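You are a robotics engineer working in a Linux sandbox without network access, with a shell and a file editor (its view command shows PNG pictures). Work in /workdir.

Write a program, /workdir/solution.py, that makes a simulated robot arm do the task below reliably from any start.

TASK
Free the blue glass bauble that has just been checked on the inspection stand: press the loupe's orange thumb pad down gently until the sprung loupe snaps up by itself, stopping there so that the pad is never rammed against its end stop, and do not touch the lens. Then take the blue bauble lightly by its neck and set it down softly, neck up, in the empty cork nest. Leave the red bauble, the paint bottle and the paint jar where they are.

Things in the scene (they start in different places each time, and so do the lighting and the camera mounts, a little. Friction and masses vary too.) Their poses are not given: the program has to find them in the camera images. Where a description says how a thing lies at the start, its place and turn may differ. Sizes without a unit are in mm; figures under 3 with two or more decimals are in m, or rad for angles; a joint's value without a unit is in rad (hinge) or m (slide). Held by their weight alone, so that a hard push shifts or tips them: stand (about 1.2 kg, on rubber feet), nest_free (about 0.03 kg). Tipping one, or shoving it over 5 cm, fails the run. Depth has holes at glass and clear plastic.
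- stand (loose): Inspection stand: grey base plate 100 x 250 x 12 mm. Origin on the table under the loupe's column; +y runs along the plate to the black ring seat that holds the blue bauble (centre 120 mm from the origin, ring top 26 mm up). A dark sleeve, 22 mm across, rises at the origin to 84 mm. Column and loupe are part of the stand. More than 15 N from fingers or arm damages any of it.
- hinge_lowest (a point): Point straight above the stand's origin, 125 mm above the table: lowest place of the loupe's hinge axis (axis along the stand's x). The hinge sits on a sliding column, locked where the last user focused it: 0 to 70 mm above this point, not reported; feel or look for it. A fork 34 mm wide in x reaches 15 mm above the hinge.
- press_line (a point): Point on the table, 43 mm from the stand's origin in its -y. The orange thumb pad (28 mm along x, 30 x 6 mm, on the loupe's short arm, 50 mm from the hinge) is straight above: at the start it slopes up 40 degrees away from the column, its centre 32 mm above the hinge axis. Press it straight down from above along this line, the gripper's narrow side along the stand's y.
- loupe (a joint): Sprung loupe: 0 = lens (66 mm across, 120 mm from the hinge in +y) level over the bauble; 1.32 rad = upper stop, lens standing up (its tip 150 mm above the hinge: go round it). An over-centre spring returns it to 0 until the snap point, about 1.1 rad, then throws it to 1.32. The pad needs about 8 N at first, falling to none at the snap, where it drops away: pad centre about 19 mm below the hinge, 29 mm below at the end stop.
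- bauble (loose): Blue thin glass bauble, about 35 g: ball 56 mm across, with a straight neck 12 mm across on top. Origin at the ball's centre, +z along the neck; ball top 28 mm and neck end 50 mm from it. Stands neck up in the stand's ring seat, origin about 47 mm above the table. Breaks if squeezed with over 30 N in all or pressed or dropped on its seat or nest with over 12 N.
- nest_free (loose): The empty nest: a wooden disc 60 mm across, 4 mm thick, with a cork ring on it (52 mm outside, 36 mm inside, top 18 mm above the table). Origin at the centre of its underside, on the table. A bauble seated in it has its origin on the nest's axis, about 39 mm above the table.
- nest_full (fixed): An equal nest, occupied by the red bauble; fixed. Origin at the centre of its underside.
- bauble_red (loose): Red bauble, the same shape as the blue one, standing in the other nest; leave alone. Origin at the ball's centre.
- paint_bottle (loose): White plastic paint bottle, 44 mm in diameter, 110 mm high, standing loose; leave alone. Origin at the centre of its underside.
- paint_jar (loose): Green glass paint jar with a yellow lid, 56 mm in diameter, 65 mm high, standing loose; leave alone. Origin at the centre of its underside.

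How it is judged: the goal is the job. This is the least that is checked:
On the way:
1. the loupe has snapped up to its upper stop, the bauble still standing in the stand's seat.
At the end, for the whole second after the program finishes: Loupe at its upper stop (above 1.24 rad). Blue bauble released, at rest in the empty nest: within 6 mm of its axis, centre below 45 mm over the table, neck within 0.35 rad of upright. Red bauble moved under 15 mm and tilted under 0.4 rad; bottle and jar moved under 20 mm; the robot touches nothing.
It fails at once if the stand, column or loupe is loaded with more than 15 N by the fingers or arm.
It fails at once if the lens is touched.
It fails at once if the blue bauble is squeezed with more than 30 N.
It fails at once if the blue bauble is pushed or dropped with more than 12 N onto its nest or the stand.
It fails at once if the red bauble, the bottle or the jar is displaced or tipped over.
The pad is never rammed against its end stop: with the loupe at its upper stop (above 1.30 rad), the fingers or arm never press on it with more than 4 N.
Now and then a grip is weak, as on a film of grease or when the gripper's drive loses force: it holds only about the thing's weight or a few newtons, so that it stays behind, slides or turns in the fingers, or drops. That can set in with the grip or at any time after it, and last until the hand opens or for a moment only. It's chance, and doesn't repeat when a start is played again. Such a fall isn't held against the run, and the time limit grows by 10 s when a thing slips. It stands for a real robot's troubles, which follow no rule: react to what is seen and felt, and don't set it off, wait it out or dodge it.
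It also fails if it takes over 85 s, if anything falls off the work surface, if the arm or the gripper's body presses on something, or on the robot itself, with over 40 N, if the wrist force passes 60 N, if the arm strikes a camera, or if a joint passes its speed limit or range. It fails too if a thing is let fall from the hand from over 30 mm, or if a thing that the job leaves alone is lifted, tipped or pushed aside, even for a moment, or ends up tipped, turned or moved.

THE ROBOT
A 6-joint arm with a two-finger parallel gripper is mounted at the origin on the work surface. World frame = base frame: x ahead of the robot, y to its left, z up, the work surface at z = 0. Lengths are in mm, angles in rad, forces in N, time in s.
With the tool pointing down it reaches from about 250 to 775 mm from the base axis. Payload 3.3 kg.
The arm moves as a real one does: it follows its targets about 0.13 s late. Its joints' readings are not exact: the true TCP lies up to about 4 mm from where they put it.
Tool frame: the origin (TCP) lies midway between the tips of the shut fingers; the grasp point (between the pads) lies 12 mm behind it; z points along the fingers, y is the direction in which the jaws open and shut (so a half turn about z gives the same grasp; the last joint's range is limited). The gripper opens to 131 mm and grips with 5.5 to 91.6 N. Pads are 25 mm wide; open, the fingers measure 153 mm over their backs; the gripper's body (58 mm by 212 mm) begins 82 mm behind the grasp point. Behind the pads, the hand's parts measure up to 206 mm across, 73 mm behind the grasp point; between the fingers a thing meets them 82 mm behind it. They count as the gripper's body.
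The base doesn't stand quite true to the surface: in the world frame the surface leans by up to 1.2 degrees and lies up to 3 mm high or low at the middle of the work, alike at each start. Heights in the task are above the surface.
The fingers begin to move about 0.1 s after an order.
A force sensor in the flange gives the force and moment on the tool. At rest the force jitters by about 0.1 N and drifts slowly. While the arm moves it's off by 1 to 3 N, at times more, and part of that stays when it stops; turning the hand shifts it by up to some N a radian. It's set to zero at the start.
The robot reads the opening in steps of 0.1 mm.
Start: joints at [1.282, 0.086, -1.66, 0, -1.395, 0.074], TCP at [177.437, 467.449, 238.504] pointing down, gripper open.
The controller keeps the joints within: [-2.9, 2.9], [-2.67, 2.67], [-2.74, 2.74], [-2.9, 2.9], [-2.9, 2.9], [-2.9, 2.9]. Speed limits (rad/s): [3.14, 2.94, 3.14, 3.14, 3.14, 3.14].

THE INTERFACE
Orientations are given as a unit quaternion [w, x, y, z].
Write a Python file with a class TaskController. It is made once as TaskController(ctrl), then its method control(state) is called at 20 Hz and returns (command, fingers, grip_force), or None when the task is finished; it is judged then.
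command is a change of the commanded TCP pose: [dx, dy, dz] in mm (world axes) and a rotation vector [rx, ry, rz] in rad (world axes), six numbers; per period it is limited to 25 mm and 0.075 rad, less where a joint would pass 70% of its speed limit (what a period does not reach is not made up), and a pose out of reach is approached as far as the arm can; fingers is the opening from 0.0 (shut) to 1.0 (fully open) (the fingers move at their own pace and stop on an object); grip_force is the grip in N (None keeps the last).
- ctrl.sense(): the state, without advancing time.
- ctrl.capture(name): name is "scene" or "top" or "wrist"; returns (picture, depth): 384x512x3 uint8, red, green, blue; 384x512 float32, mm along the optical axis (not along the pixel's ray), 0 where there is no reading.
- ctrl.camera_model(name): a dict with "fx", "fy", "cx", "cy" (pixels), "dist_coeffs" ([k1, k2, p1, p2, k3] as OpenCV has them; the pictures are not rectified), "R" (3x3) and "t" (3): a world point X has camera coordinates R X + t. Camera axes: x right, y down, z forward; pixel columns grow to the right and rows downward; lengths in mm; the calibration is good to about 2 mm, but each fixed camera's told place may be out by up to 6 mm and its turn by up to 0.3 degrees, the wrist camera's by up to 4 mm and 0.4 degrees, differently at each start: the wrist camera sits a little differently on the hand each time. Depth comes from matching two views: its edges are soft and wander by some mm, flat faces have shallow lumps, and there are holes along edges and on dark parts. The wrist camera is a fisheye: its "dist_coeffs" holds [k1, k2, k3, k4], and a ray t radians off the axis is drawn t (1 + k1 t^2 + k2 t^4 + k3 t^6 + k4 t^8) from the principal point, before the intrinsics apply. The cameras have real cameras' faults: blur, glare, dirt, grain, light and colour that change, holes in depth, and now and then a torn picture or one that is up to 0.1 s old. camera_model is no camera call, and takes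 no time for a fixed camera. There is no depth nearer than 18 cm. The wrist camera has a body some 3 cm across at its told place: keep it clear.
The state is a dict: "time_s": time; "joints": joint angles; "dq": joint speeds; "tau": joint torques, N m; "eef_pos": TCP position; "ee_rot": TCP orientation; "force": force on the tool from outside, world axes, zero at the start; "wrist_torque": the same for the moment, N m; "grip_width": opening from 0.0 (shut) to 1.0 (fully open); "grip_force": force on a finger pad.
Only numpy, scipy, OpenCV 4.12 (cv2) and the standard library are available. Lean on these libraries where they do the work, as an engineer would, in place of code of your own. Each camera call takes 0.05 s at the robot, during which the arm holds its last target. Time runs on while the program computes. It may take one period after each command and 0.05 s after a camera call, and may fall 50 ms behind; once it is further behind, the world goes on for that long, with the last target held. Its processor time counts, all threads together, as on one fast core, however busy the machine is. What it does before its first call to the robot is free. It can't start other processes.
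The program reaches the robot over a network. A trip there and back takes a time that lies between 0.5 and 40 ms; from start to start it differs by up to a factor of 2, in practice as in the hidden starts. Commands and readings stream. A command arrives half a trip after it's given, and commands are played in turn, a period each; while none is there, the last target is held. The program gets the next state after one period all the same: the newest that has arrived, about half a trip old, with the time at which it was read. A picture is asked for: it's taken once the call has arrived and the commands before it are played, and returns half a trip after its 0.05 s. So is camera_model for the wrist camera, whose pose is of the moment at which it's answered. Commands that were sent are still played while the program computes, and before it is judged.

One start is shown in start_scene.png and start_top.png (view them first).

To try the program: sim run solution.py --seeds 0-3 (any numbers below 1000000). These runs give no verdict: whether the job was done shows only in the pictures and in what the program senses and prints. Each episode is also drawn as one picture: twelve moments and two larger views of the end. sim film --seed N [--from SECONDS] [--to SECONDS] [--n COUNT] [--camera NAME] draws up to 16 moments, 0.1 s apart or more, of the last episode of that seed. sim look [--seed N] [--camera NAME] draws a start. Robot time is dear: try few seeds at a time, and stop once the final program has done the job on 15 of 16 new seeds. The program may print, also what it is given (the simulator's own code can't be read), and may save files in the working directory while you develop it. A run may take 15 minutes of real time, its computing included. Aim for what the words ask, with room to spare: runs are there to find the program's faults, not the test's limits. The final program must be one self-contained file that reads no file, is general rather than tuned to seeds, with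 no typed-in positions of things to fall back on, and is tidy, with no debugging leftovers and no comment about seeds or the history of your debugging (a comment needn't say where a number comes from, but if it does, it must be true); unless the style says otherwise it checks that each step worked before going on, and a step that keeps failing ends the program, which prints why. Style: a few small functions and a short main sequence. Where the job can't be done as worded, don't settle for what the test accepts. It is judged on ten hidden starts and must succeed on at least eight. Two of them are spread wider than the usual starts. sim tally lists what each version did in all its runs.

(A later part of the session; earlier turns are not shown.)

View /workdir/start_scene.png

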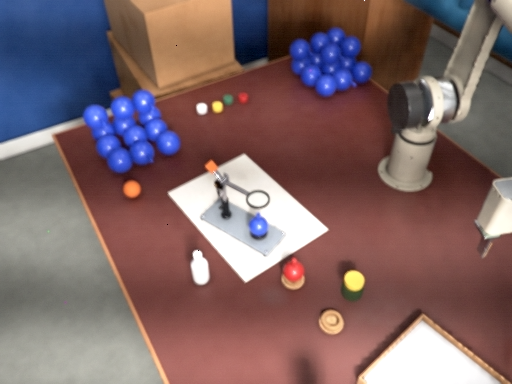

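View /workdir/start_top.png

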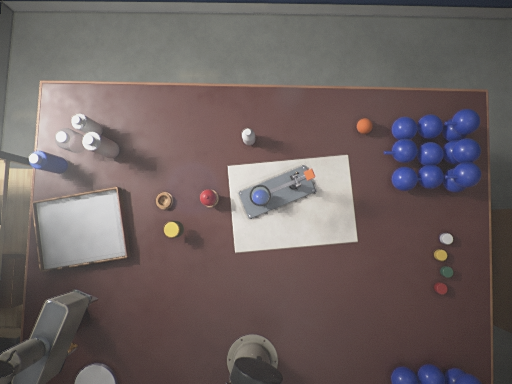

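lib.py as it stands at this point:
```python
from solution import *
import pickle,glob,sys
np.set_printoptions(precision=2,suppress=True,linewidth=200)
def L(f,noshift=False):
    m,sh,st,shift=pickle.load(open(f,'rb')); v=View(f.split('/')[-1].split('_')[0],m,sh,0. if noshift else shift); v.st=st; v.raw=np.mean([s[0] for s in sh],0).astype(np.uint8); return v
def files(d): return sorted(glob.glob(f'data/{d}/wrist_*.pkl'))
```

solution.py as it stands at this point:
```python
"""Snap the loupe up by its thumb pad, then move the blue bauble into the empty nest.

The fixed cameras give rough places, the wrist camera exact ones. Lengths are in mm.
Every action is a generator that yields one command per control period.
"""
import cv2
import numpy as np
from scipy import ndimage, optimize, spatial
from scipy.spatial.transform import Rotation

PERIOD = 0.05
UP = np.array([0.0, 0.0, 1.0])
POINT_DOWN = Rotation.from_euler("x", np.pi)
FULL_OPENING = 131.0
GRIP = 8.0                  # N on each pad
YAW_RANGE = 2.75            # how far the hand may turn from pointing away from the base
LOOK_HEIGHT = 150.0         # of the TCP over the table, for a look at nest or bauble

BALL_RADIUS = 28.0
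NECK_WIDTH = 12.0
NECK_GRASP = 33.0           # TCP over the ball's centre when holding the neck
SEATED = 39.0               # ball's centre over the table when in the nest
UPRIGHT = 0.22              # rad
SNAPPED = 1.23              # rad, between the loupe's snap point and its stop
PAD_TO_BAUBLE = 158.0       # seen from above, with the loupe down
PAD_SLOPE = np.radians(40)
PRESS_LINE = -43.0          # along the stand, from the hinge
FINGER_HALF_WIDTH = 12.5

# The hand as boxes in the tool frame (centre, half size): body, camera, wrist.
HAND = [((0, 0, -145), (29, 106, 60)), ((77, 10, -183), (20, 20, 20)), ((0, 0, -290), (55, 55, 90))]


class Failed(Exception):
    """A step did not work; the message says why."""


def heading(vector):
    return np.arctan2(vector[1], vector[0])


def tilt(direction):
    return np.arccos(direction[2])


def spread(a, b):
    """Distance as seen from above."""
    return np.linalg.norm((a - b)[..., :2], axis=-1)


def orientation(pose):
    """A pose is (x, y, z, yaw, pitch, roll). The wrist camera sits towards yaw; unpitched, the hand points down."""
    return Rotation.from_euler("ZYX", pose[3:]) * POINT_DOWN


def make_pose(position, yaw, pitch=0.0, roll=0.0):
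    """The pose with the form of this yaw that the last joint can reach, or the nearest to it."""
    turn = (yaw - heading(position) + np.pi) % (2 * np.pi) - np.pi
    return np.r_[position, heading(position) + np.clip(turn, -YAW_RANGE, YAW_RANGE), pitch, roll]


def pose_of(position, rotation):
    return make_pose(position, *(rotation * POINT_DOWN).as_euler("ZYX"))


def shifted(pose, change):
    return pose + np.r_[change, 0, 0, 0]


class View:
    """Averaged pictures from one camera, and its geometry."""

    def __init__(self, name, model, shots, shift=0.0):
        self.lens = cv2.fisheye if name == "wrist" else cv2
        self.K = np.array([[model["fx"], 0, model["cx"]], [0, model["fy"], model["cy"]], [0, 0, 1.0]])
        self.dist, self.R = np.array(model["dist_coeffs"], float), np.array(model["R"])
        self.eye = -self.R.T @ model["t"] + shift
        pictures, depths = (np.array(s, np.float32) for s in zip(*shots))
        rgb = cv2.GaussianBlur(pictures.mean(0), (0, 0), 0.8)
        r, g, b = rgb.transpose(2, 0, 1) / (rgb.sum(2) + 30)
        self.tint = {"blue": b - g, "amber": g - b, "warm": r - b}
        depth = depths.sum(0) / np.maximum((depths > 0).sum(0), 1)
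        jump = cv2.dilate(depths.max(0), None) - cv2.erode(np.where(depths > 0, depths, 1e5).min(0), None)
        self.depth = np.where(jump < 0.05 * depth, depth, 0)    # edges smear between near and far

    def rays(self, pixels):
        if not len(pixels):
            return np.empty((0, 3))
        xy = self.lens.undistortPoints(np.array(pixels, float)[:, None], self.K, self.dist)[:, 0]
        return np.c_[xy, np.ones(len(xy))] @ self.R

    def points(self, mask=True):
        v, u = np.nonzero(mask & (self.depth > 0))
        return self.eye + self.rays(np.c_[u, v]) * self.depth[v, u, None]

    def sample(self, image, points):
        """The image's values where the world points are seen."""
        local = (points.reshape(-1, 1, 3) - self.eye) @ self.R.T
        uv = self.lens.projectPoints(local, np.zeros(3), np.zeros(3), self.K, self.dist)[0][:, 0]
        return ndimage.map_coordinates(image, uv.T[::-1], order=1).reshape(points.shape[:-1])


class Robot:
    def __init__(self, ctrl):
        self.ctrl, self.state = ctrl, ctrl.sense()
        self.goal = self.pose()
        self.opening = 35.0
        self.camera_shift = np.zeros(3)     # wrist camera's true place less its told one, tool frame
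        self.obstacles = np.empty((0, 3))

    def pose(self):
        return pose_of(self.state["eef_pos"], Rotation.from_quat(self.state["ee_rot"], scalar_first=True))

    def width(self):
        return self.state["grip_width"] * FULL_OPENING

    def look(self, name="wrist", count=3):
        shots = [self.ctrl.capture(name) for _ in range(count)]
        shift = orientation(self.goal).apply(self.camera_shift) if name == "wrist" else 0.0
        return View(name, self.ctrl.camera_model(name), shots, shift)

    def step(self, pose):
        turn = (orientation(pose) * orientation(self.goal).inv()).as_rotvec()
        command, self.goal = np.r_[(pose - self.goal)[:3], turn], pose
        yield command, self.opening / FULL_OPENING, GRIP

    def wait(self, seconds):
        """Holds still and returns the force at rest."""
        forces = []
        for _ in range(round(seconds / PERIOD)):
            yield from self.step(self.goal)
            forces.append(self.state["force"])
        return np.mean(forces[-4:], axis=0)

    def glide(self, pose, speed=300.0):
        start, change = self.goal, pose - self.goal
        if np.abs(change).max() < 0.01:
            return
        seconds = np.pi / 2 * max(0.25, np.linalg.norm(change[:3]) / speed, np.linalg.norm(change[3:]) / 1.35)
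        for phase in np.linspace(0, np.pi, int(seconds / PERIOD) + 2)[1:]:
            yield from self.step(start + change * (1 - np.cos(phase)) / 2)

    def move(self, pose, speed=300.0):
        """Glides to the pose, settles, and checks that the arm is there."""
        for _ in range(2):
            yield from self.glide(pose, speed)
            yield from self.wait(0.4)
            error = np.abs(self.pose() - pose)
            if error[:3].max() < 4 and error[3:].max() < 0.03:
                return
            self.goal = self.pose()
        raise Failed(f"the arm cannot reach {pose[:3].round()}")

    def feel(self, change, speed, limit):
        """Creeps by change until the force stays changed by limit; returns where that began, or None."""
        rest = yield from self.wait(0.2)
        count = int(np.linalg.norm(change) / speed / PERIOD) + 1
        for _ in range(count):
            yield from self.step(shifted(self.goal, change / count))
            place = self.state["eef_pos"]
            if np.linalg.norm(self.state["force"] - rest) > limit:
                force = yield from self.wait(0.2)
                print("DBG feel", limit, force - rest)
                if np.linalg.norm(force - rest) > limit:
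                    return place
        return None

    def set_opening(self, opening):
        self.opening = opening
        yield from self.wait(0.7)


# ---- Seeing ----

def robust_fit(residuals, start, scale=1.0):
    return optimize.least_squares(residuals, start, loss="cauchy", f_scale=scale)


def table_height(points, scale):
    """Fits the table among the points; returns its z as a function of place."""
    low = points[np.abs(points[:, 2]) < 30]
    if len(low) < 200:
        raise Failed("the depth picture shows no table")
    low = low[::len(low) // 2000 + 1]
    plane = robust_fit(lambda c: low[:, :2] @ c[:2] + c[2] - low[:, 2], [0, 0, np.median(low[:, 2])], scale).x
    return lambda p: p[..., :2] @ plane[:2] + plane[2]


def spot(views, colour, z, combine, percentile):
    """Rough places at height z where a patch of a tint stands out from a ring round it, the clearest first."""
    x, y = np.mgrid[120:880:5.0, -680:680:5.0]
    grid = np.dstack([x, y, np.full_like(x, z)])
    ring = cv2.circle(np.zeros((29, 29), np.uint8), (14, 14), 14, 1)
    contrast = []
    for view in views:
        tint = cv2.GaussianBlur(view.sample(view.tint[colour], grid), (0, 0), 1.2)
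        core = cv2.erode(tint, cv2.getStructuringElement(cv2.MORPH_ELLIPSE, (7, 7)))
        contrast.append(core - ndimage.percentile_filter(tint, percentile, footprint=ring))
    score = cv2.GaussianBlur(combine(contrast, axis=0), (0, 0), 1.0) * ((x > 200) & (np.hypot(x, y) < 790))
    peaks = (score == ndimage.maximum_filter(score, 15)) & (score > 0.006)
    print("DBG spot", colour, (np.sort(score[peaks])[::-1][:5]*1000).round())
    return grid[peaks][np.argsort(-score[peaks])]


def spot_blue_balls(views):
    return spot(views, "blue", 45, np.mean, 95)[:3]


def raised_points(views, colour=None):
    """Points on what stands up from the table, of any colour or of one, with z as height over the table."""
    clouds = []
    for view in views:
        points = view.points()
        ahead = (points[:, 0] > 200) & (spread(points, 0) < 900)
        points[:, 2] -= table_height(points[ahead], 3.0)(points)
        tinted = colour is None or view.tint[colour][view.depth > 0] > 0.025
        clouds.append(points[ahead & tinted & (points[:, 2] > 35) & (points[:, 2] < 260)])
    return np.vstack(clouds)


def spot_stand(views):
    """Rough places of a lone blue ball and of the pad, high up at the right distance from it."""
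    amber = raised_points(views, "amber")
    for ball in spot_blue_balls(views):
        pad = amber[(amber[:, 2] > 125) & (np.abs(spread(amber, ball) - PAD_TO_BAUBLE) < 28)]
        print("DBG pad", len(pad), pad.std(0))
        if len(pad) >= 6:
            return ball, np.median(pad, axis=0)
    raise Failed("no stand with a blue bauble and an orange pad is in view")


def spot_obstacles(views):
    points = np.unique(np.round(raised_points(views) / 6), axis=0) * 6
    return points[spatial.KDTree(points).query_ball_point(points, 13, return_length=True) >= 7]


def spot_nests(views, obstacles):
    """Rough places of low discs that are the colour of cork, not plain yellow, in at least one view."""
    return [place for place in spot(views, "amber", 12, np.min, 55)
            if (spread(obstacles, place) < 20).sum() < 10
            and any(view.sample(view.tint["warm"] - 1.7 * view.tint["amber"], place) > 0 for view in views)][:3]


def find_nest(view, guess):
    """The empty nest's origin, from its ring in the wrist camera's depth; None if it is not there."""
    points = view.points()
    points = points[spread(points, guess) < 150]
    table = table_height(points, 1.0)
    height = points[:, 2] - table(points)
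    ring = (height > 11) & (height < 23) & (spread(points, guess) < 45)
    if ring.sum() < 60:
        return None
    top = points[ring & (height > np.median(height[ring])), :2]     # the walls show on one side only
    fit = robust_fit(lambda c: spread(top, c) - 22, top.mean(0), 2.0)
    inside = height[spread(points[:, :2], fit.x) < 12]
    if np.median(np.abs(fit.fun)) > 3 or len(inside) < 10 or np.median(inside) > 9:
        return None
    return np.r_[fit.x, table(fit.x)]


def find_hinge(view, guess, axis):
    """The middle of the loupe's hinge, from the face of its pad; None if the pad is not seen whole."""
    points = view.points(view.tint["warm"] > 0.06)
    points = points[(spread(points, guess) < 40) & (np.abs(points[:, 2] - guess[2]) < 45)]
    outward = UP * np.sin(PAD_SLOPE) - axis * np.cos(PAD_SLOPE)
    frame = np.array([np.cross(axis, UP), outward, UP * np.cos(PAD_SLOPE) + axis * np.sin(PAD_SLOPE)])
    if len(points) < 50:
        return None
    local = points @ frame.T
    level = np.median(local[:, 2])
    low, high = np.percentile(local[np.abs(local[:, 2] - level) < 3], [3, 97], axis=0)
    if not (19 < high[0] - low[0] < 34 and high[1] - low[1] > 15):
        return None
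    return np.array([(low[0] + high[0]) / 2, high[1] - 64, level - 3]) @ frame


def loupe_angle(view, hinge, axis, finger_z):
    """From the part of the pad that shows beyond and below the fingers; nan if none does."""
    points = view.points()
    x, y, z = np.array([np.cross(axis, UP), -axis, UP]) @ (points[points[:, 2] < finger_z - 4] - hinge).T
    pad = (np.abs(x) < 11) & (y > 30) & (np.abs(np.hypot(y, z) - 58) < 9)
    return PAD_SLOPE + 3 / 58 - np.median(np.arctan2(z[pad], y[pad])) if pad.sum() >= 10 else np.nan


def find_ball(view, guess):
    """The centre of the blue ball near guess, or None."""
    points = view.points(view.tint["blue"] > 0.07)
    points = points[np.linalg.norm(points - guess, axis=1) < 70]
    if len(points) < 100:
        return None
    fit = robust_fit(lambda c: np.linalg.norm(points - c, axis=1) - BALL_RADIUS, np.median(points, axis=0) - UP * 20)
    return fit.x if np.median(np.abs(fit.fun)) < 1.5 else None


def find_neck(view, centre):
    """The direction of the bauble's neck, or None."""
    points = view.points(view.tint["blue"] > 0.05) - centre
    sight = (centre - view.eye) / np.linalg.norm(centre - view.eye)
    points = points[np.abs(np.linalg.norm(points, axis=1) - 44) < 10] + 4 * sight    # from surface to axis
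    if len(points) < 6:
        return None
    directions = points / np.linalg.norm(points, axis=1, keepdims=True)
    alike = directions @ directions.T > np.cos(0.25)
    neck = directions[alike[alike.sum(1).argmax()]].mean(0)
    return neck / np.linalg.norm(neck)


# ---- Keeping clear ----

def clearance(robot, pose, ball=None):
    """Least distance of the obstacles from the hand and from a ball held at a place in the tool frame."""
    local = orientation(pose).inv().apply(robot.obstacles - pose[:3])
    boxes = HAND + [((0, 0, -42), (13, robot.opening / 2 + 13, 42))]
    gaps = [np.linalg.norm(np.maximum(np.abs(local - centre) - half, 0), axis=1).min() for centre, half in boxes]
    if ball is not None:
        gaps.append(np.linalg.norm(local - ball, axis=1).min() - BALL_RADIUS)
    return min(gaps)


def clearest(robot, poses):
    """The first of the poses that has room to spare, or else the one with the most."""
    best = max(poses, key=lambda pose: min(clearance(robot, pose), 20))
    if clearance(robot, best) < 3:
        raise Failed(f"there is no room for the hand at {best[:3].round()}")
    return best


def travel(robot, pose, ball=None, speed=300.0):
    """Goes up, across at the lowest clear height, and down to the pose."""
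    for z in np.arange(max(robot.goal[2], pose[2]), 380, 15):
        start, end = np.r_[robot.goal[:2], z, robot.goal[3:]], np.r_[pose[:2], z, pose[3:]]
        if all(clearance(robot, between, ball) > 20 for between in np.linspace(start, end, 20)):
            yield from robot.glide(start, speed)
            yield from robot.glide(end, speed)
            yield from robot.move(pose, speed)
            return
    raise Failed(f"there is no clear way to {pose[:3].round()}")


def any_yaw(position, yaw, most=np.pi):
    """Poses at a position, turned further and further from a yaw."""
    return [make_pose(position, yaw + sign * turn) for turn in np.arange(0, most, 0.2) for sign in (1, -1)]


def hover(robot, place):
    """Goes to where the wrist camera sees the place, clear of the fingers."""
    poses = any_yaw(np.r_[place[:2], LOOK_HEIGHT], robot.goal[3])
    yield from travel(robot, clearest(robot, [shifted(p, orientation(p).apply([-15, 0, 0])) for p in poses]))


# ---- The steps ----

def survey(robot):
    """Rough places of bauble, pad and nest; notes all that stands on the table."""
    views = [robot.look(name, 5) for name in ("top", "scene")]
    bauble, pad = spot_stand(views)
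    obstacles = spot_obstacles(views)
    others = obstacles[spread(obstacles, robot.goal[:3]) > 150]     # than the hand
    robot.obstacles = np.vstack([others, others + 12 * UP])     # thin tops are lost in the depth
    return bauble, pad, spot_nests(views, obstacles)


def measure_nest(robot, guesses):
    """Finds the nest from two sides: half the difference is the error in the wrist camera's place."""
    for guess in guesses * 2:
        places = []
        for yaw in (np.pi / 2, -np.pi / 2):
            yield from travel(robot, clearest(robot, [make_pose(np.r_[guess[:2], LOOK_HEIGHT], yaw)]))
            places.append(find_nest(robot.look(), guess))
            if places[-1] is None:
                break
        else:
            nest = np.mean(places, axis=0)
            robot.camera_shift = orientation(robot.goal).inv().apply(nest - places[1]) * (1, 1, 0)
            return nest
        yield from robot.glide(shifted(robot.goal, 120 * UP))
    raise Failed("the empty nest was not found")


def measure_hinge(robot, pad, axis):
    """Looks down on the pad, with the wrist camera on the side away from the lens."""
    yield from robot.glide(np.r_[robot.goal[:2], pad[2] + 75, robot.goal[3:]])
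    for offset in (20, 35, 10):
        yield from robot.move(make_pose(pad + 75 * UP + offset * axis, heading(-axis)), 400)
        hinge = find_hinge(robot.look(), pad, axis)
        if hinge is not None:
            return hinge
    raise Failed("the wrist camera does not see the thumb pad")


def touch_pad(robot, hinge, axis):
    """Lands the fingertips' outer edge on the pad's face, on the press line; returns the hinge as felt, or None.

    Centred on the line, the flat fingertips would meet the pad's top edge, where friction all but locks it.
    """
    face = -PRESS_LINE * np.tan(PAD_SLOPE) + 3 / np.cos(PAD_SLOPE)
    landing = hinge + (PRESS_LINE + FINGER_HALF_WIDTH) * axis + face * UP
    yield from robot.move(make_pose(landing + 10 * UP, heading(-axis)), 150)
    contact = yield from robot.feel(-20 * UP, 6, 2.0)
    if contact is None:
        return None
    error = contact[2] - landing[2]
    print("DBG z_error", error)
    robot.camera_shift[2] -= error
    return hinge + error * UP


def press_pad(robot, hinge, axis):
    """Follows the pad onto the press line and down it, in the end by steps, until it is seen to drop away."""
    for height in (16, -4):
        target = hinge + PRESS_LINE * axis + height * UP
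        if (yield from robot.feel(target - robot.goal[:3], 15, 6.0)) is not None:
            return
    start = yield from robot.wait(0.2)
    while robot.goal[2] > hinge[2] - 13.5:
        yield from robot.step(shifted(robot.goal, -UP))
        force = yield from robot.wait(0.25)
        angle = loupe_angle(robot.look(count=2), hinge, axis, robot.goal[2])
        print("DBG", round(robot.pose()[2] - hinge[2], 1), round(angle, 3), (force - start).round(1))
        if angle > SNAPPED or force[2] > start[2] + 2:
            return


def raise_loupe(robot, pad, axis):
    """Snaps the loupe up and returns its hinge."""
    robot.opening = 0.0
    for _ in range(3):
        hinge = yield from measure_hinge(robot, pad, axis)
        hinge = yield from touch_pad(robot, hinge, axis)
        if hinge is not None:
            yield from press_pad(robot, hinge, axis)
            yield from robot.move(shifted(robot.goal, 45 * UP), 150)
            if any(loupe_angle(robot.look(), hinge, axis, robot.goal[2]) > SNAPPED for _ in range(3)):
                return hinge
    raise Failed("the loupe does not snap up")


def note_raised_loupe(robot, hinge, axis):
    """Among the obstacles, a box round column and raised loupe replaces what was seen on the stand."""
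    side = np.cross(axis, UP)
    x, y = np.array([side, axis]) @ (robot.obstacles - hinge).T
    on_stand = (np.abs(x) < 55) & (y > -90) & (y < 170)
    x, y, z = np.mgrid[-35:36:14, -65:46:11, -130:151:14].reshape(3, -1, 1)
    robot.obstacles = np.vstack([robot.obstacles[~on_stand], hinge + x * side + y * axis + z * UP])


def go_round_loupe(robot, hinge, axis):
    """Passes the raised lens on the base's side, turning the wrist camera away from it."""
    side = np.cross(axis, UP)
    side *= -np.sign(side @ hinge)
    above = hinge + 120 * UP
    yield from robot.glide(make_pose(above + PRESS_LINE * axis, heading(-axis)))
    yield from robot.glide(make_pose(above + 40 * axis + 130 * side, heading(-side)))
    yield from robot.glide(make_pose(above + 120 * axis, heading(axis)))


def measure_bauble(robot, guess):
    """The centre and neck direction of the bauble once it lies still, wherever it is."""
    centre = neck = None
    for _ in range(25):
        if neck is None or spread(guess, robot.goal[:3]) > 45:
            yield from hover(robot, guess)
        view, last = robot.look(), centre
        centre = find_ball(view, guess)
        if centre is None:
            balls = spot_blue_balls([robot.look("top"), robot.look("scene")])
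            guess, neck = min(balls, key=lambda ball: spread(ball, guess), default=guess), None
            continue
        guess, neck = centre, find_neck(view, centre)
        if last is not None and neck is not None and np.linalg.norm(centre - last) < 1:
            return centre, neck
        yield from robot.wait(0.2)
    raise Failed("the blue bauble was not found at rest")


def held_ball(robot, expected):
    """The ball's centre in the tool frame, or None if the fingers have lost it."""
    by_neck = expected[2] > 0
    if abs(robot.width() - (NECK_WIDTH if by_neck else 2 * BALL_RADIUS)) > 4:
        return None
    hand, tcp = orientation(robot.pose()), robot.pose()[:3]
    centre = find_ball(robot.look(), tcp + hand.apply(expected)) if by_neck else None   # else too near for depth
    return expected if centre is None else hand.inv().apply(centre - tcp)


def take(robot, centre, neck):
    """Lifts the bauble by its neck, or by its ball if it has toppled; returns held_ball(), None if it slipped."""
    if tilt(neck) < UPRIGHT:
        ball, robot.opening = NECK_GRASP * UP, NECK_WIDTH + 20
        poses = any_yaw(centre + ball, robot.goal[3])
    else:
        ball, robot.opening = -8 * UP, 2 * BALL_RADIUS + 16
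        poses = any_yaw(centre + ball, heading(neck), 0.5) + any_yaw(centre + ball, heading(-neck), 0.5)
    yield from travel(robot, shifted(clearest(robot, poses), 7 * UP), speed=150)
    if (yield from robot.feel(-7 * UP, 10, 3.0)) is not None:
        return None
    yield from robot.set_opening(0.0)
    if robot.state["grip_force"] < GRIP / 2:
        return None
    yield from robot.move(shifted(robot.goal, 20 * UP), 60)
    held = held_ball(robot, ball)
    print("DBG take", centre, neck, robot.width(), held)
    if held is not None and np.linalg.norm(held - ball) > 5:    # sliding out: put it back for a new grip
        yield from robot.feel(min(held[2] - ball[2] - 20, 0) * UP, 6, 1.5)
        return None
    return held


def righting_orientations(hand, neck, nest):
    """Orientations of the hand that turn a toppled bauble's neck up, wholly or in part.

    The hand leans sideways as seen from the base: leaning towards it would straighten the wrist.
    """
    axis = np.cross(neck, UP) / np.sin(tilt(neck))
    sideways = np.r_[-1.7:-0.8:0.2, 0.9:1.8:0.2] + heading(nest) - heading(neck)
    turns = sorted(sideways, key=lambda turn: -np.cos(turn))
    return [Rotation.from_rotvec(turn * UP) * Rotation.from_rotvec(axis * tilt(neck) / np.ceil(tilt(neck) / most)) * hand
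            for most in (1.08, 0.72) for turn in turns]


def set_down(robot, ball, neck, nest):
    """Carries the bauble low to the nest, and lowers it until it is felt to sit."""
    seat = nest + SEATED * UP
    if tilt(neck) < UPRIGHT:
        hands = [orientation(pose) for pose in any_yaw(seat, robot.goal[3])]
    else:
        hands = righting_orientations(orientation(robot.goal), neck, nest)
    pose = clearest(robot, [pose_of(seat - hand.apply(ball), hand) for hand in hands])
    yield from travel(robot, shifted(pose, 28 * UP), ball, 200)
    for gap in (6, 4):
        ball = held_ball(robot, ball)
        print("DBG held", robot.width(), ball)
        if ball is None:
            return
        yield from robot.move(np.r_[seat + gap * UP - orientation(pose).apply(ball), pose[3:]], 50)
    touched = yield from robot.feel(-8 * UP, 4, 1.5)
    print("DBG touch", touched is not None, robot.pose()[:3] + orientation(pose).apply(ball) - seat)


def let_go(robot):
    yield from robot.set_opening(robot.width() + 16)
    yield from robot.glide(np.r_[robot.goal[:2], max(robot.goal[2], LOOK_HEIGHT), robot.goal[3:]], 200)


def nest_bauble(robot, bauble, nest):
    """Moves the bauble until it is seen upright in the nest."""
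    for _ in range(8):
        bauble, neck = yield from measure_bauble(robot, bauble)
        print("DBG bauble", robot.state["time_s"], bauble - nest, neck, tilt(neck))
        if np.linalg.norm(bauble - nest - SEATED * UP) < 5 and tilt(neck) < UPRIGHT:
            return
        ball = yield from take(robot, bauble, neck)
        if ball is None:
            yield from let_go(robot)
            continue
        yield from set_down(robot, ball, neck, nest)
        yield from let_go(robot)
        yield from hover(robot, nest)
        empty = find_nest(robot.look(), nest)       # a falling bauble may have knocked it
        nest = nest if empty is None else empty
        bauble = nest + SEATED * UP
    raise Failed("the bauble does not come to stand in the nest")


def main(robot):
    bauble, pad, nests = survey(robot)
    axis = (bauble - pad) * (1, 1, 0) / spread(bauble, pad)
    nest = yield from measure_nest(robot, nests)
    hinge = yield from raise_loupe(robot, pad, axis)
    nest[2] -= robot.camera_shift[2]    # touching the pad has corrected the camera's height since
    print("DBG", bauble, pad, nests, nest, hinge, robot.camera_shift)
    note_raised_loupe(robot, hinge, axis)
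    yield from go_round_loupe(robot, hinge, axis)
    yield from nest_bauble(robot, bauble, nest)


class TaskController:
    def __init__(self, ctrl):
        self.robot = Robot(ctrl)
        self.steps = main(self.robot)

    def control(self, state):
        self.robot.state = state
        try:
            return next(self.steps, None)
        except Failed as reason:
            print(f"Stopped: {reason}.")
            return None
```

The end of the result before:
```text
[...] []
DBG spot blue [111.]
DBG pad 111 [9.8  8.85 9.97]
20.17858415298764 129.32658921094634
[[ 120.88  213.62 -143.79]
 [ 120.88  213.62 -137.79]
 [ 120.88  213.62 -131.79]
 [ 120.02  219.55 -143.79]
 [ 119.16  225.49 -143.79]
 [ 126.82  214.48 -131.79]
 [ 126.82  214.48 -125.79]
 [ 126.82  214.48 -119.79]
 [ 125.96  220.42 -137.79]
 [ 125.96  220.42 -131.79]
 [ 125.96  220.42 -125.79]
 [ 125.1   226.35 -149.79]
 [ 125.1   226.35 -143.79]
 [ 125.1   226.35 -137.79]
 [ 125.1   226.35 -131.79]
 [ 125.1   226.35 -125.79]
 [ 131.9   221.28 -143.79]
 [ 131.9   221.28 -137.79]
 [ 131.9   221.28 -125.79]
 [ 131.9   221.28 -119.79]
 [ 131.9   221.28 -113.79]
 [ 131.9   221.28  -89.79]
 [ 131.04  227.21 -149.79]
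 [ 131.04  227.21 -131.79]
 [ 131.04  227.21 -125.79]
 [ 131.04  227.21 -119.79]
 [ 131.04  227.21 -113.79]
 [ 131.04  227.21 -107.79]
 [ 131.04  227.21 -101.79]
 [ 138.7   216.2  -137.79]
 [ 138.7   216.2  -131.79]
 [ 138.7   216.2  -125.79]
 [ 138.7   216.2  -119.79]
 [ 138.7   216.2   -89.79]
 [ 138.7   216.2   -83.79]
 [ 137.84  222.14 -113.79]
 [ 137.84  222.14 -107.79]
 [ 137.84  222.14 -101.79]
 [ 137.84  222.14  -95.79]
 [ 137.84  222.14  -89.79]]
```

```bash
cd /workdir; cat > an6.py <<'E'
from lib import *
for d in sorted(glob.glob('data/r*')):
    V=[L(f'{d}/top_00.pkl'),L(f'{d}/scene_01.pkl')]
    import io,contextlib
    with contextlib.redirect_stdout(io.StringIO()): b,pad=spot_stand(V)
    axis=(b-pad)*(1,1,0)/spread(b,pad); out=[d]; dp=db=False
    for f in files(d[5:]):
        v=L(f); P=v.points(); tcp=v.st['eef_pos']
        if not dp and spread(tcp,pad)<40:
            dp=True; k=(np.linalg.norm(P-pad,axis=1)<30); k&=P[:,2]>P[k,2].max()-15
            out+=['pad',k.sum(),np.percentile(v.tint['warm'][v.depth>0][k],[5,50]),'err',(find_hinge(v,pad,axis)-38.3*axis+32*UP-pad).round()]
        if not db and spread(tcp,b)<40:
            db=True; c=find_ball(v,b); r=np.linalg.norm(P-c,axis=1); t=v.tint['blue'][v.depth>0]
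            nk=(r>34)&(r<54)&(P[:,2]>c[2]+30)
            out+=['ball',(r<30).sum(),np.percentile(t[r<30],[5,50]),'bg',np.percentile(t[(r<70)&(P[:,2]<c[2]-30)],[50,99]),'neck',nk.sum(),np.percentile(t[nk],[5,50])]
    print(*out)
E
python3 an6.py
```

```bash
cd /workdir; cat solution.py | sed -n 1,330p
```

```text
data/r18873 pad 138 [0.18 0.24] err [ 5. -2.  5.] ball 490 [0.13 0.22] bg [-0.    0.01] neck 26 [0.2  0.21]
data/r20598 pad 158 [0.2  0.26] err [ 2. -2.  6.] ball 514 [0.11 0.22] bg [0.01 0.03] neck 31 [0.21 0.25]
data/r22432 pad 144 [0.21 0.29] err [4. 1. 2.] ball 473 [0.11 0.21] bg [-0.01  0.01] neck 17 [0.19 0.21]
data/r22922 pad 163 [0.07 0.15] err [3. 3. 8.] ball 507 [0.05 0.13] bg [0.02 0.03] neck 38 [0.11 0.13]
data/r26223 pad 153 [0.12 0.17] err [7. 1. 2.] ball 484 [0.14 0.2 ] bg [0.03 0.04] neck 30 [0.18 0.2 ]
data/r34611 pad 147 [0.09 0.11] err [ 2. -2.  9.] ball 497 [0.09 0.15] bg [-0.    0.01] neck 39 [0.15 0.16]
data/r35106 pad 152 [0.22 0.31] err [3. 5. 6.] ball 478 [0.12 0.23] bg [0.01 0.02] neck 14 [0.21 0.23]
data/r390 pad 145 [0.2  0.24] err [ 5. -0.  5.] ball 466 [0.08 0.17] bg [-0.01  0.01] neck 22 [0.16 0.17]
data/r39754 pad 166 [0.19 0.27] err [ 0.  5. 10.] ball 511 [0.11 0.21] bg [0.01 0.02] neck 23 [0.22 0.22]
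data/r42128 pad 160 [0.21 0.27] err [ 0. -0.  6.] ball 510 [0.1  0.19] bg [0.01 0.02] neck 26 [0.18 0.19]
data/r4437 pad 164 [0.17 0.23] err [ 7. -0.  7.] ball 507 [0.1  0.25] bg [-0.    0.01] neck 28 [0.23 0.24]
data/r48388 pad 152 [0.2  0.26] err [ 2. -1.  2.] ball 473 [0.09 0.22] bg [0.01 0.02] neck 14 [0.21 0.23]
data/r50484 pad 157 [0.1  0.14] err [-0.  1. 12.] ball 516 [0.09 0.15] bg [0.01 0.03] neck 35 [0.15 0.16]
data/r7279 pad 134 [0.15 0.17] err [ 6. -0.  1.] ball 508 [0.08 0.17] bg [-0.01  0.01] neck 34 [0.19 0.2 ]
```

```text
"""Snap the loupe up by its thumb pad, then move the blue bauble into the empty nest.

The fixed cameras give rough places, the wrist camera exact ones. Lengths are in mm.
Every action is a generator that yields one command per control period.
"""
import cv2
import numpy as np
from scipy import ndimage, optimize, spatial
from scipy.spatial.transform import Rotation

PERIOD = 0.05
UP = np.array([0.0, 0.0, 1.0])
POINT_DOWN = Rotation.from_euler("x", np.pi)
FULL_OPENING = 131.0
GRIP = 8.0                  # N on each pad
YAW_RANGE = 2.75            # how far the hand may turn from pointing away from the base
LOOK_HEIGHT = 150.0         # of the TCP over the table, for a look at nest or bauble

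BALL_RADIUS = 28.0
NECK_WIDTH = 12.0
NECK_GRASP = 33.0           # TCP over the ball's centre when holding the neck
SEATED = 39.0               # ball's centre over the table when in the nest
UPRIGHT = 0.22              # rad
SNAPPED = 1.23              # rad, between the loupe's snap point and its stop
PAD_TO_BAUBLE = 158.0       # seen from above, with the loupe down
PAD_SLOPE = np.radians(40)
PRESS_LINE = -43.0          # along the stand, from the hinge
FINGER_HALF_WIDTH = 12.5

# The hand as boxes in the tool frame (centre, half size): body, camera, wrist.
HAND = [((0, 0, -145), (29, 106, 60)), ((77, 10, -183), (20, 20, 20)), ((0, 0, -290), (55, 55, 90))]


class Failed(Exception):
    """A step did not work; the message says why."""


def heading(vector):
    return np.arctan2(vector[1], vector[0])


def tilt(direction):
    return np.arccos(direction[2])


def spread(a, b):
    """Distance as seen from above."""
    return np.linalg.norm((a - b)[..., :2], axis=-1)


def orientation(pose):
    """A pose is (x, y, z, yaw, pitch, roll). The wrist camera sits towards yaw; unpitched, the hand points down."""
    return Rotation.from_euler("ZYX", pose[3:]) * POINT_DOWN


def make_pose(position, yaw, pitch=0.0, roll=0.0):
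    """The pose with the form of this yaw that the last joint can reach, or the nearest to it."""
    turn = (yaw - heading(position) + np.pi) % (2 * np.pi) - np.pi
    return np.r_[position, heading(position) + np.clip(turn, -YAW_RANGE, YAW_RANGE), pitch, roll]


def pose_of(position, rotation):
    return make_pose(position, *(rotation * POINT_DOWN).as_euler("ZYX"))


def shifted(pose, change):
    return pose + np.r_[change, 0, 0, 0]


class View:
    """Averaged pictures from one camera, and its geometry."""

    def __init__(self, name, model, shots, shift=0.0):
        self.lens = cv2.fisheye if name == "wrist" else cv2
        self.K = np.array([[model["fx"], 0, model["cx"]], [0, model["fy"], model["cy"]], [0, 0, 1.0]])
        self.dist, self.R = np.array(model["dist_coeffs"], float), np.array(model["R"])
        self.eye = -self.R.T @ model["t"] + shift
        pictures, depths = (np.array(s, np.float32) for s in zip(*shots))
        rgb = cv2.GaussianBlur(pictures.mean(0), (0, 0), 0.8)
        r, g, b = rgb.transpose(2, 0, 1) / (rgb.sum(2) + 30)
        self.tint = {"blue": b - g, "amber": g - b, "warm": r - b}
        depth = depths.sum(0) / np.maximum((depths > 0).sum(0), 1)
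        jump = cv2.dilate(depths.max(0), None) - cv2.erode(np.where(depths > 0, depths, 1e5).min(0), None)
        self.depth = np.where(jump < 0.05 * depth, depth, 0)    # edges smear between near and far

    def rays(self, pixels):
        if not len(pixels):
            return np.empty((0, 3))
        xy = self.lens.undistortPoints(np.array(pixels, float)[:, None], self.K, self.dist)[:, 0]
        return np.c_[xy, np.ones(len(xy))] @ self.R

    def points(self, mask=True):
        v, u = np.nonzero(mask & (self.depth > 0))
        return self.eye + self.rays(np.c_[u, v]) * self.depth[v, u, None]

    def sample(self, image, points):
        """The image's values where the world points are seen."""
        local = (points.reshape(-1, 1, 3) - self.eye) @ self.R.T
        uv = self.lens.projectPoints(local, np.zeros(3), np.zeros(3), self.K, self.dist)[0][:, 0]
        return ndimage.map_coordinates(image, uv.T[::-1], order=1).reshape(points.shape[:-1])


class Robot:
    def __init__(self, ctrl):
        self.ctrl, self.state = ctrl, ctrl.sense()
        self.goal = self.pose()
        self.opening = 35.0
        self.camera_shift = np.zeros(3)     # wrist camera's true place less its told one, tool frame
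        self.obstacles = np.empty((0, 3))

    def pose(self):
        return pose_of(self.state["eef_pos"], Rotation.from_quat(self.state["ee_rot"], scalar_first=True))

    def width(self):
        return self.state["grip_width"] * FULL_OPENING

    def look(self, name="wrist", count=3):
        shots = [self.ctrl.capture(name) for _ in range(count)]
        shift = orientation(self.goal).apply(self.camera_shift) if name == "wrist" else 0.0
        return View(name, self.ctrl.camera_model(name), shots, shift)

    def step(self, pose):
        turn = (orientation(pose) * orientation(self.goal).inv()).as_rotvec()
        command, self.goal = np.r_[(pose - self.goal)[:3], turn], pose
        yield command, self.opening / FULL_OPENING, GRIP

    def wait(self, seconds):
        """Holds still and returns the force at rest."""
        forces = []
        for _ in range(round(seconds / PERIOD)):
            yield from self.step(self.goal)
            forces.append(self.state["force"])
        return np.mean(forces[-4:], axis=0)

    def glide(self, pose, speed=300.0):
        start, change = self.goal, pose - self.goal
        if np.abs(change).max() < 0.01:
            return
        seconds = np.pi / 2 * max(0.25, np.linalg.norm(change[:3]) / speed, np.linalg.norm(change[3:]) / 1.35)
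        for phase in np.linspace(0, np.pi, int(seconds / PERIOD) + 2)[1:]:
            yield from self.step(start + change * (1 - np.cos(phase)) / 2)

    def move(self, pose, speed=300.0):
        """Glides to the pose, settles, and checks that the arm is there."""
        for _ in range(2):
            yield from self.glide(pose, speed)
            yield from self.wait(0.4)
            error = np.abs(self.pose() - pose)
            if error[:3].max() < 4 and error[3:].max() < 0.03:
                return
            self.goal = self.pose()
        raise Failed(f"the arm cannot reach {pose[:3].round()}")

    def feel(self, change, speed, limit):
        """Creeps by change until the force stays changed by limit; returns where that began, or None."""
        rest = yield from self.wait(0.2)
        count = int(np.linalg.norm(change) / speed / PERIOD) + 1
        for _ in range(count):
            yield from self.step(shifted(self.goal, change / count))
            place = self.state["eef_pos"]
            if np.linalg.norm(self.state["force"] - rest) > limit:
                force = yield from self.wait(0.2)
                print("DBG feel", limit, force - rest)
                if np.linalg.norm(force - rest) > limit:
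                    return place
        return None

    def set_opening(self, opening):
        self.opening = opening
        yield from self.wait(0.7)


# ---- Seeing ----

def robust_fit(residuals, start, scale=1.0):
    return optimize.least_squares(residuals, start, loss="cauchy", f_scale=scale)


def table_height(points, scale):
    """Fits the table among the points; returns its z as a function of place."""
    low = points[np.abs(points[:, 2]) < 30]
    if len(low) < 200:
        raise Failed("the depth picture shows no table")
    low = low[::len(low) // 2000 + 1]
    plane = robust_fit(lambda c: low[:, :2] @ c[:2] + c[2] - low[:, 2], [0, 0, np.median(low[:, 2])], scale).x
    return lambda p: p[..., :2] @ plane[:2] + plane[2]


def spot(views, colour, z, combine, percentile):
    """Rough places at height z where a patch of a tint stands out from a ring round it, the clearest first."""
    x, y = np.mgrid[120:880:5.0, -680:680:5.0]
    grid = np.dstack([x, y, np.full_like(x, z)])
    ring = cv2.circle(np.zeros((29, 29), np.uint8), (14, 14), 14, 1)
    contrast = []
    for view in views:
        tint = cv2.GaussianBlur(view.sample(view.tint[colour], grid), (0, 0), 1.2)
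        core = cv2.erode(tint, cv2.getStructuringElement(cv2.MORPH_ELLIPSE, (7, 7)))
        contrast.append(core - ndimage.percentile_filter(tint, percentile, footprint=ring))
    score = cv2.GaussianBlur(combine(contrast, axis=0), (0, 0), 1.0) * ((x > 200) & (np.hypot(x, y) < 790))
    peaks = (score == ndimage.maximum_filter(score, 15)) & (score > 0.006)
    print("DBG spot", colour, (np.sort(score[peaks])[::-1][:5]*1000).round())
    return grid[peaks][np.argsort(-score[peaks])]


def spot_blue_balls(views):
    return spot(views, "blue", 45, np.mean, 95)[:3]


def raised_points(views, colour=None):
    """Points on what stands up from the table, of any colour or of one, with z as height over the table."""
    clouds = []
    for view in views:
        points = view.points()
        ahead = (points[:, 0] > 200) & (spread(points, 0) < 900)
        points[:, 2] -= table_height(points[ahead], 3.0)(points)
        tinted = colour is None or view.tint[colour][view.depth > 0] > 0.025
        clouds.append(points[ahead & tinted & (points[:, 2] > 35) & (points[:, 2] < 260)])
    return np.vstack(clouds)


def spot_stand(views):
    """Rough places of a lone blue ball and of the pad, high up at the right distance from it."""
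    amber = raised_points(views, "amber")
    for ball in spot_blue_balls(views):
        pad = amber[(amber[:, 2] > 125) & (np.abs(spread(amber, ball) - PAD_TO_BAUBLE) < 28)]
        print("DBG pad", len(pad), pad.std(0))
        if len(pad) >= 6:
            return ball, np.median(pad, axis=0)
    raise Failed("no stand with a blue bauble and an orange pad is in view")


def spot_obstacles(views):
    points = np.unique(np.round(raised_points(views) / 6), axis=0) * 6
    return points[spatial.KDTree(points).query_ball_point(points, 13, return_length=True) >= 7]


def spot_nests(views, obstacles):
    """Rough places of low discs that are the colour of cork, not plain yellow, in at least one view."""
    return [place for place in spot(views, "amber", 12, np.min, 55)
            if (spread(obstacles, place) < 20).sum() < 10
            and any(view.sample(view.tint["warm"] - 1.7 * view.tint["amber"], place) > 0 for view in views)][:3]


def find_nest(view, guess):
    """The empty nest's origin, from its ring in the wrist camera's depth; None if it is not there."""
    points = view.points()
    points = points[spread(points, guess) < 150]
    table = table_height(points, 1.0)
    height = points[:, 2] - table(points)
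    ring = (height > 11) & (height < 23) & (spread(points, guess) < 45)
    if ring.sum() < 60:
        return None
    top = points[ring & (height > np.median(height[ring])), :2]     # the walls show on one side only
    fit = robust_fit(lambda c: spread(top, c) - 22, top.mean(0), 2.0)
    inside = height[spread(points[:, :2], fit.x) < 12]
    if np.median(np.abs(fit.fun)) > 3 or len(inside) < 10 or np.median(inside) > 9:
        return None
    return np.r_[fit.x, table(fit.x)]


def find_hinge(view, guess, axis):
    """The middle of the loupe's hinge, from the face of its pad; None if the pad is not seen whole."""
    points = view.points(view.tint["warm"] > 0.06)
    points = points[(spread(points, guess) < 40) & (np.abs(points[:, 2] - guess[2]) < 45)]
    outward = UP * np.sin(PAD_SLOPE) - axis * np.cos(PAD_SLOPE)
    frame = np.array([np.cross(axis, UP), outward, UP * np.cos(PAD_SLOPE) + axis * np.sin(PAD_SLOPE)])
    if len(points) < 50:
        return None
    local = points @ frame.T
    level = np.median(local[:, 2])
    low, high = np.percentile(local[np.abs(local[:, 2] - level) < 3], [3, 97], axis=0)
    if not (19 < high[0] - low[0] < 34 and high[1] - low[1] > 15):
        return None
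    return np.array([(low[0] + high[0]) / 2, high[1] - 64, level - 3]) @ frame


def loupe_angle(view, hinge, axis, finger_z):
    """From the part of the pad that shows beyond and below the fingers; nan if none does."""
    points = view.points()
    x, y, z = np.array([np.cross(axis, UP), -axis, UP]) @ (points[points[:, 2] < finger_z - 4] - hinge).T
    pad = (np.abs(x) < 11) & (y > 30) & (np.abs(np.hypot(y, z) - 58) < 9)
    return PAD_SLOPE + 3 / 58 - np.median(np.arctan2(z[pad], y[pad])) if pad.sum() >= 10 else np.nan


def find_ball(view, guess):
    """The centre of the blue ball near guess, or None."""
    points = view.points(view.tint["blue"] > 0.07)
    points = points[np.linalg.norm(points - guess, axis=1) < 70]
    if len(points) < 100:
        return None
    fit = robust_fit(lambda c: np.linalg.norm(points - c, axis=1) - BALL_RADIUS, np.median(points, axis=0) - UP * 20)
    return fit.x if np.median(np.abs(fit.fun)) < 1.5 else None


def find_neck(view, centre):
    """The direction of the bauble's neck, or None."""
    points = view.points(view.tint["blue"] > 0.05) - centre
    sight = (centre - view.eye) / np.linalg.norm(centre - view.eye)
    points = points[np.abs(np.linalg.norm(points, axis=1) - 44) < 10] + 4 * sight    # from surface to axis
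    if len(points) < 6:
        return None
    directions = points / np.linalg.norm(points, axis=1, keepdims=True)
    alike = directions @ directions.T > np.cos(0.25)
    neck = directions[alike[alike.sum(1).argmax()]].mean(0)
    return neck / np.linalg.norm(neck)


# ---- Keeping clear ----

def clearance(robot, pose, ball=None):
    """Least distance of the obstacles from the hand and from a ball held at a place in the tool frame."""
    local = orientation(pose).inv().apply(robot.obstacles - pose[:3])
    boxes = HAND + [((0, 0, -42), (13, robot.opening / 2 + 13, 42))]
    gaps = [np.linalg.norm(np.maximum(np.abs(local - centre) - half, 0), axis=1).min() for centre, half in boxes]
    if ball is not None:
        gaps.append(np.linalg.norm(local - ball, axis=1).min() - BALL_RADIUS)
    return min(gaps)


def clearest(robot, poses):
    """The first of the poses that has room to spare, or else the one with the most."""
    best = max(poses, key=lambda pose: min(clearance(robot, pose), 20))
    if clearance(robot, best) < 3:
        raise Failed(f"there is no room for the hand at {best[:3].round()}")
    return best


def travel(robot, pose, ball=None, speed=300.0):
    """Goes up, across at the lowest clear height, and down to the pose."""
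    for z in np.arange(max(robot.goal[2], pose[2]), 380, 15):
```

```bash
cd /workdir; python3 - <<'E'
import re
s=open('solution.py').read()
def rep(a,b):
    global s
    assert s.count(a)==1,(s.count(a),a)
    s=s.replace(a,b)
s=re.sub(r'\n *print\("DBG.*','',s)
rep('''    touched = yield from robot.feel(-8 * UP, 4, 1.5)''','''    yield from robot.feel(-8 * UP, 4, 1.5)''')
a=s.index("    def rays(self"); b=s.index("    def sample")
s=s[:a]+'''        v, u = np.nonzero(depth * (jump < 0.05 * depth))            # edges smear between near and far
        xy = self.lens.undistortPoints(np.c_[u, v][:, None].astype(float), self.K, self.dist)[:, 0]
        self.pixels = v, u
        self.points = self.eye + np.c_[xy, np.ones(len(xy))] @ self.R * depth[v, u, None]

    def tinted_points(self, colour, around, radius):
        """Of the points around a place, those that show a colour most strongly."""
        near = np.linalg.norm(self.points - around, axis=1) < radius
        tint = self.tint[colour][self.pixels][near]
        return self.points[near][tint > max(0.04, 0.5 * np.percentile(np.r_[tint, 0], 95))]

'''+s[b:]
rep('''        self.depth = np.where(jump < 0.05 * depth, depth, 0)    # edges smear between near and far

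''','')
rep('"""Averaged pictures from one camera, and its geometry."""','"""Averaged pictures from one camera, as colour tints and world points."""')
rep('''        points = view.points()
        ahead''','''        points = view.points.copy()
        ahead''')
rep("view.tint[colour][view.depth > 0]","view.tint[colour][view.pixels]")
rep('''    points = view.points()
    points = points[spread(points, guess) < 150]''','''    points = view.points[spread(view.points, guess) < 150]''')
rep('''    points = view.points(view.tint["warm"] > 0.06)
    points = points[(spread(points, guess) < 40) & (np.abs(points[:, 2] - guess[2]) < 45)]
    outward = UP * np.sin(PAD_SLOPE) - axis * np.cos(PAD_SLOPE)
    frame = np.array([np.cross(axis, UP), outward, UP * np.cos(PAD_SLOPE) + axis * np.sin(PAD_SLOPE)])
    if len(points) < 50:
        return None
''','''    points = view.tinted_points("warm", guess, 48)
    if len(points) < 50:
        return None
    outward = UP * np.sin(PAD_SLOPE) - axis * np.cos(PAD_SLOPE)
    frame = np.array([np.cross(axis, UP), outward, UP * np.cos(PAD_SLOPE) + axis * np.sin(PAD_SLOPE)])
''')
rep("level = np.median(local[:, 2])","level = np.percentile(local[:, 2], 50, method=\"nearest\")")
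rep("high[1] - 64, level - 3]) @ frame","high[1] - (PAD_END - 1), level - PAD_FACE]) @ frame")
rep('''    points = view.points()
    x, y, z = np.array([np.cross(axis, UP), -axis, UP]) @ (points[points[:, 2] < finger_z - 4] - hinge).T
    pad = (np.abs(x) < 11) & (y > 30) & (np.abs(np.hypot(y, z) - 58) < 9)
    return PAD_SLOPE + 3 / 58 - np.median(np.arctan2(z[pad], y[pad])) if pad.sum() >= 10 else np.nan
''','''    points = view.points[view.points[:, 2] < finger_z - 4]
    x, y, z = np.array([np.cross(axis, UP), -axis, UP]) @ (points - hinge).T
    pad = (np.abs(x) < 11) & (y > 30) & (np.abs(np.hypot(y, z) - (PAD_END - 7)) < 9)
    if pad.sum() < 10:
        return np.nan
    return PAD_SLOPE + PAD_FACE / (PAD_END - 7) - np.median(np.arctan2(z[pad], y[pad]))
''')
rep("+ 3 / np.cos(PAD_SLOPE)","+ PAD_FACE / np.cos(PAD_SLOPE)")
rep('''PRESS_LINE = -43.0          # along the stand, from the hinge
''','''PAD_END = 65.0              # from the hinge, along the loupe's short arm
PAD_FACE = 3.0              # over the short arm's middle plane
PRESS_LINE = -43.0          # along the stand, from the hinge
STAND_SEAT = 120.0          # likewise
''')
rep('''    points = view.points(view.tint["blue"] > 0.07)
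    points = points[np.linalg.norm(points - guess, axis=1) < 70]
''','''    points = view.tinted_points("blue", guess, 70)
''')
rep('''view.points(view.tint["blue"] > 0.05) - centre''','''view.tinted_points("blue", centre, 54) - centre''')
rep("np.abs(np.linalg.norm(points, axis=1) - 44) < 10]","np.linalg.norm(points, axis=1) > BALL_RADIUS + 6]")
rep('''    return [place for place in spot(views, "amber", 12, np.min, 55)
            if (spread(obstacles, place) < 20).sum() < 10
            and any(view.sample(view.tint["warm"] - 1.7 * view.tint["amber"], place) > 0 for view in views)][:3]
''','''    places = np.vstack([spot(views, "amber", 12, combine, 55) for combine in (np.min, np.mean)])
    return [place for place in places
            if (spread(obstacles, place) < 20).sum() < 10
            and any(view.sample(view.tint["warm"] - 1.7 * view.tint["amber"], place) > 0 for view in views)][:5]
''')
rep("for guess in guesses * 2:","for guess in guesses:")
rep("(55, 55, 90)","(45, 45, 90)")
rep("min(clearance(robot, pose), 20))","min(clearance(robot, pose), 12))")
rep("ball) > 20 for","ball) > 16 for")
rep('''def hover(robot, place):''','''def hover(robot, place, turn=0.0):''')
rep("LOOK_HEIGHT], robot.goal[3])","LOOK_HEIGHT], robot.goal[3] + turn)")
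rep("apply([-15, 0, 0])","apply([-10, 0, 0])")
rep('''            yield from hover(robot, guess)
''','''            hidden_neck = centre is not None and neck is None
            yield from hover(robot, guess, 0.4 if hidden_neck else 0.0)
''')
rep("above + 120 * axis","above + STAND_SEAT * axis")
rep("    yield from nest_bauble(robot, bauble, nest)","    yield from nest_bauble(robot, np.r_[(hinge + STAND_SEAT * axis)[:2], bauble[2]], nest)")
open('solution.py','w').write(s)
E
cat >> dev_tail.py <<'E'

def _wrap(name,fmt):
    f=globals()[name]
    def g(*a,**k):
        r=f(*a,**k); print('  ',name,fmt(a,r)); return r
    globals()[name]=g
def _wrapg(name,fmt):
    f=globals()[name]
    def g(robot,*a,**k):
        r=yield from f(robot,*a,**k); print('%.1f'%robot.state['time_s'],name,fmt(robot,a,r)); return r
    globals()[name]=g
_A=[]; _la=loupe_angle
def loupe_angle(*a):
    r=_la(*a); _A.append((round(float(a[3]-a[1][2]),1),round(float(r),2))); return r
_wrapg('measure_nest',lambda R,a,r:(r,len(a[0]),a[0][0],R.camera_shift))
_wrapg('raise_loupe',lambda R,a,r:(r,round(float(R.camera_shift[2]),1),_A[-4:]))
_N=[]
_nb=nest_bauble
def nest_bauble(robot,b,n):
    _N.append(n); yield from _nb(robot,b,n); print('DONE')
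_wrapg('measure_bauble',lambda R,a,r:(r[0]-_N[0],round(float(tilt(r[1])),2)))
_wrapg('take',lambda R,a,r:(r,round(R.state['grip_force'],1)))
_wrapg('set_down',lambda R,a,r:(round(R.width(),1),round(R.state['grip_force'],1),round(float(R.goal[2]-a[2][2]),1)))
E
cat > tc4.py <<'E'
from lib import *
import time
for d in sorted(glob.glob('data/r*')):
    t=time.time(); V=[L(f'{d}/top_00.pkl'),L(f'{d}/scene_01.pkl')]
    b,pad=spot_stand(V); ns=spot_nests(V,spot_obstacles(V)); t=time.time()-t
    axis=(b-pad)*(1,1,0)/spread(b,pad); out=[d,round(t,2),[n[:2].tolist() for n in ns]]; dp=db=False
    for f in files(d[5:]):
        v=L(f); tcp=v.st['eef_pos']
        if not dp and spread(tcp,pad)<40: dp=True; h=find_hinge(v,pad,axis); out+=[h]
        if not db and spread(tcp,b)<40: db=True; c=find_ball(v,b); out+=[round(spread(c,h),1),find_neck(v,c)]
    print(*out)
E
python3 tc4.py
```

```text
data/r18873 0.7 [[665.0, 275.0], [665.0, 275.0], [345.0, -520.0], [280.0, 580.0]] [ 473.07 -299.49  148.82] 118.2 [-0.01  0.    1.  ]
data/r20598 0.63 [[475.0, 350.0], [280.0, 620.0], [570.0, 15.0], [475.0, 350.0], [310.0, -435.0]] [ 462.36 -182.79  187.57] 120.6 [ 0.01 -0.02  1.  ]
data/r22432 0.69 [[430.0, 270.0], [430.0, 270.0], [495.0, -370.0], [265.0, 600.0]] [ 615.21 -125.93  180.48] 120.3 [0.01 0.03 1.  ]
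data/r22922 0.65 [[565.0, 245.0], [565.0, 250.0], [505.0, -350.0], [270.0, 615.0]] [ 555.61 -180.05  126.36] 120.4 [-0.01 -0.    1.  ]
data/r26223 0.66 [[425.0, 235.0], [425.0, 235.0], [460.0, -475.0], [575.0, -295.0], [275.0, 595.0]] [ 575.57 -223.02  179.1 ] 120.0 [-0.01  0.02  1.  ]
data/r34611 0.67 [[500.0, 280.0], [500.0, 280.0], [430.0, -495.0], [530.0, -335.0], [265.0, 625.0]] [ 544.3  -260.53  161.16] 117.8 [-0.    0.02  1.  ]
data/r35106 0.71 [[480.0, 230.0], [480.0, 230.0], [385.0, -305.0], [280.0, 595.0]] [ 480.13 -115.25  125.98] 118.9 [-0.    0.02  1.  ]
data/r390 0.62 [[630.0, 265.0], [630.0, 265.0], [550.0, -390.0], [275.0, 595.0]] [ 617.13 -189.02  141.47] 117.7 [-0.02  0.05  1.  ]
data/r39754 0.63 [[485.0, 195.0], [490.0, 195.0], [280.0, 610.0]] [523.1  -81.64 131.8 ] 119.9 [-0.  0.  1.]
data/r42128 0.66 [[515.0, 330.0], [520.0, 335.0], [505.0, -425.0], [275.0, 585.0], [575.0, -350.0]] [ 576.35 -181.12  174.18] 121.5 [-0.   -0.02  1.  ]
data/r4437 0.66 [[475.0, 370.0], [470.0, 370.0], [450.0, -360.0]] [ 563.21 -103.95  190.38] 120.3 [-0.01 -0.    1.  ]
data/r48388 0.61 [[485.0, 250.0], [490.0, 250.0], [280.0, 620.0], [475.0, -245.0], [565.0, 485.0]] [547.99 -49.97 160.84] 118.8 [-0.01  0.07  1.  ]
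data/r50484 0.65 [[450.0, 140.0], [450.0, 140.0], [355.0, -345.0], [275.0, 625.0]] [ 475.6  -116.    174.33] 120.2 [-0.02 -0.02  1.  ]
data/r7279 0.63 [[550.0, 365.0], [555.0, 365.0], [270.0, 610.0], [560.0, 485.0], [290.0, -330.0]] [ 358.64 -257.25  187.61] 120.8 [ 0.01 -0.04  1.  ]
```

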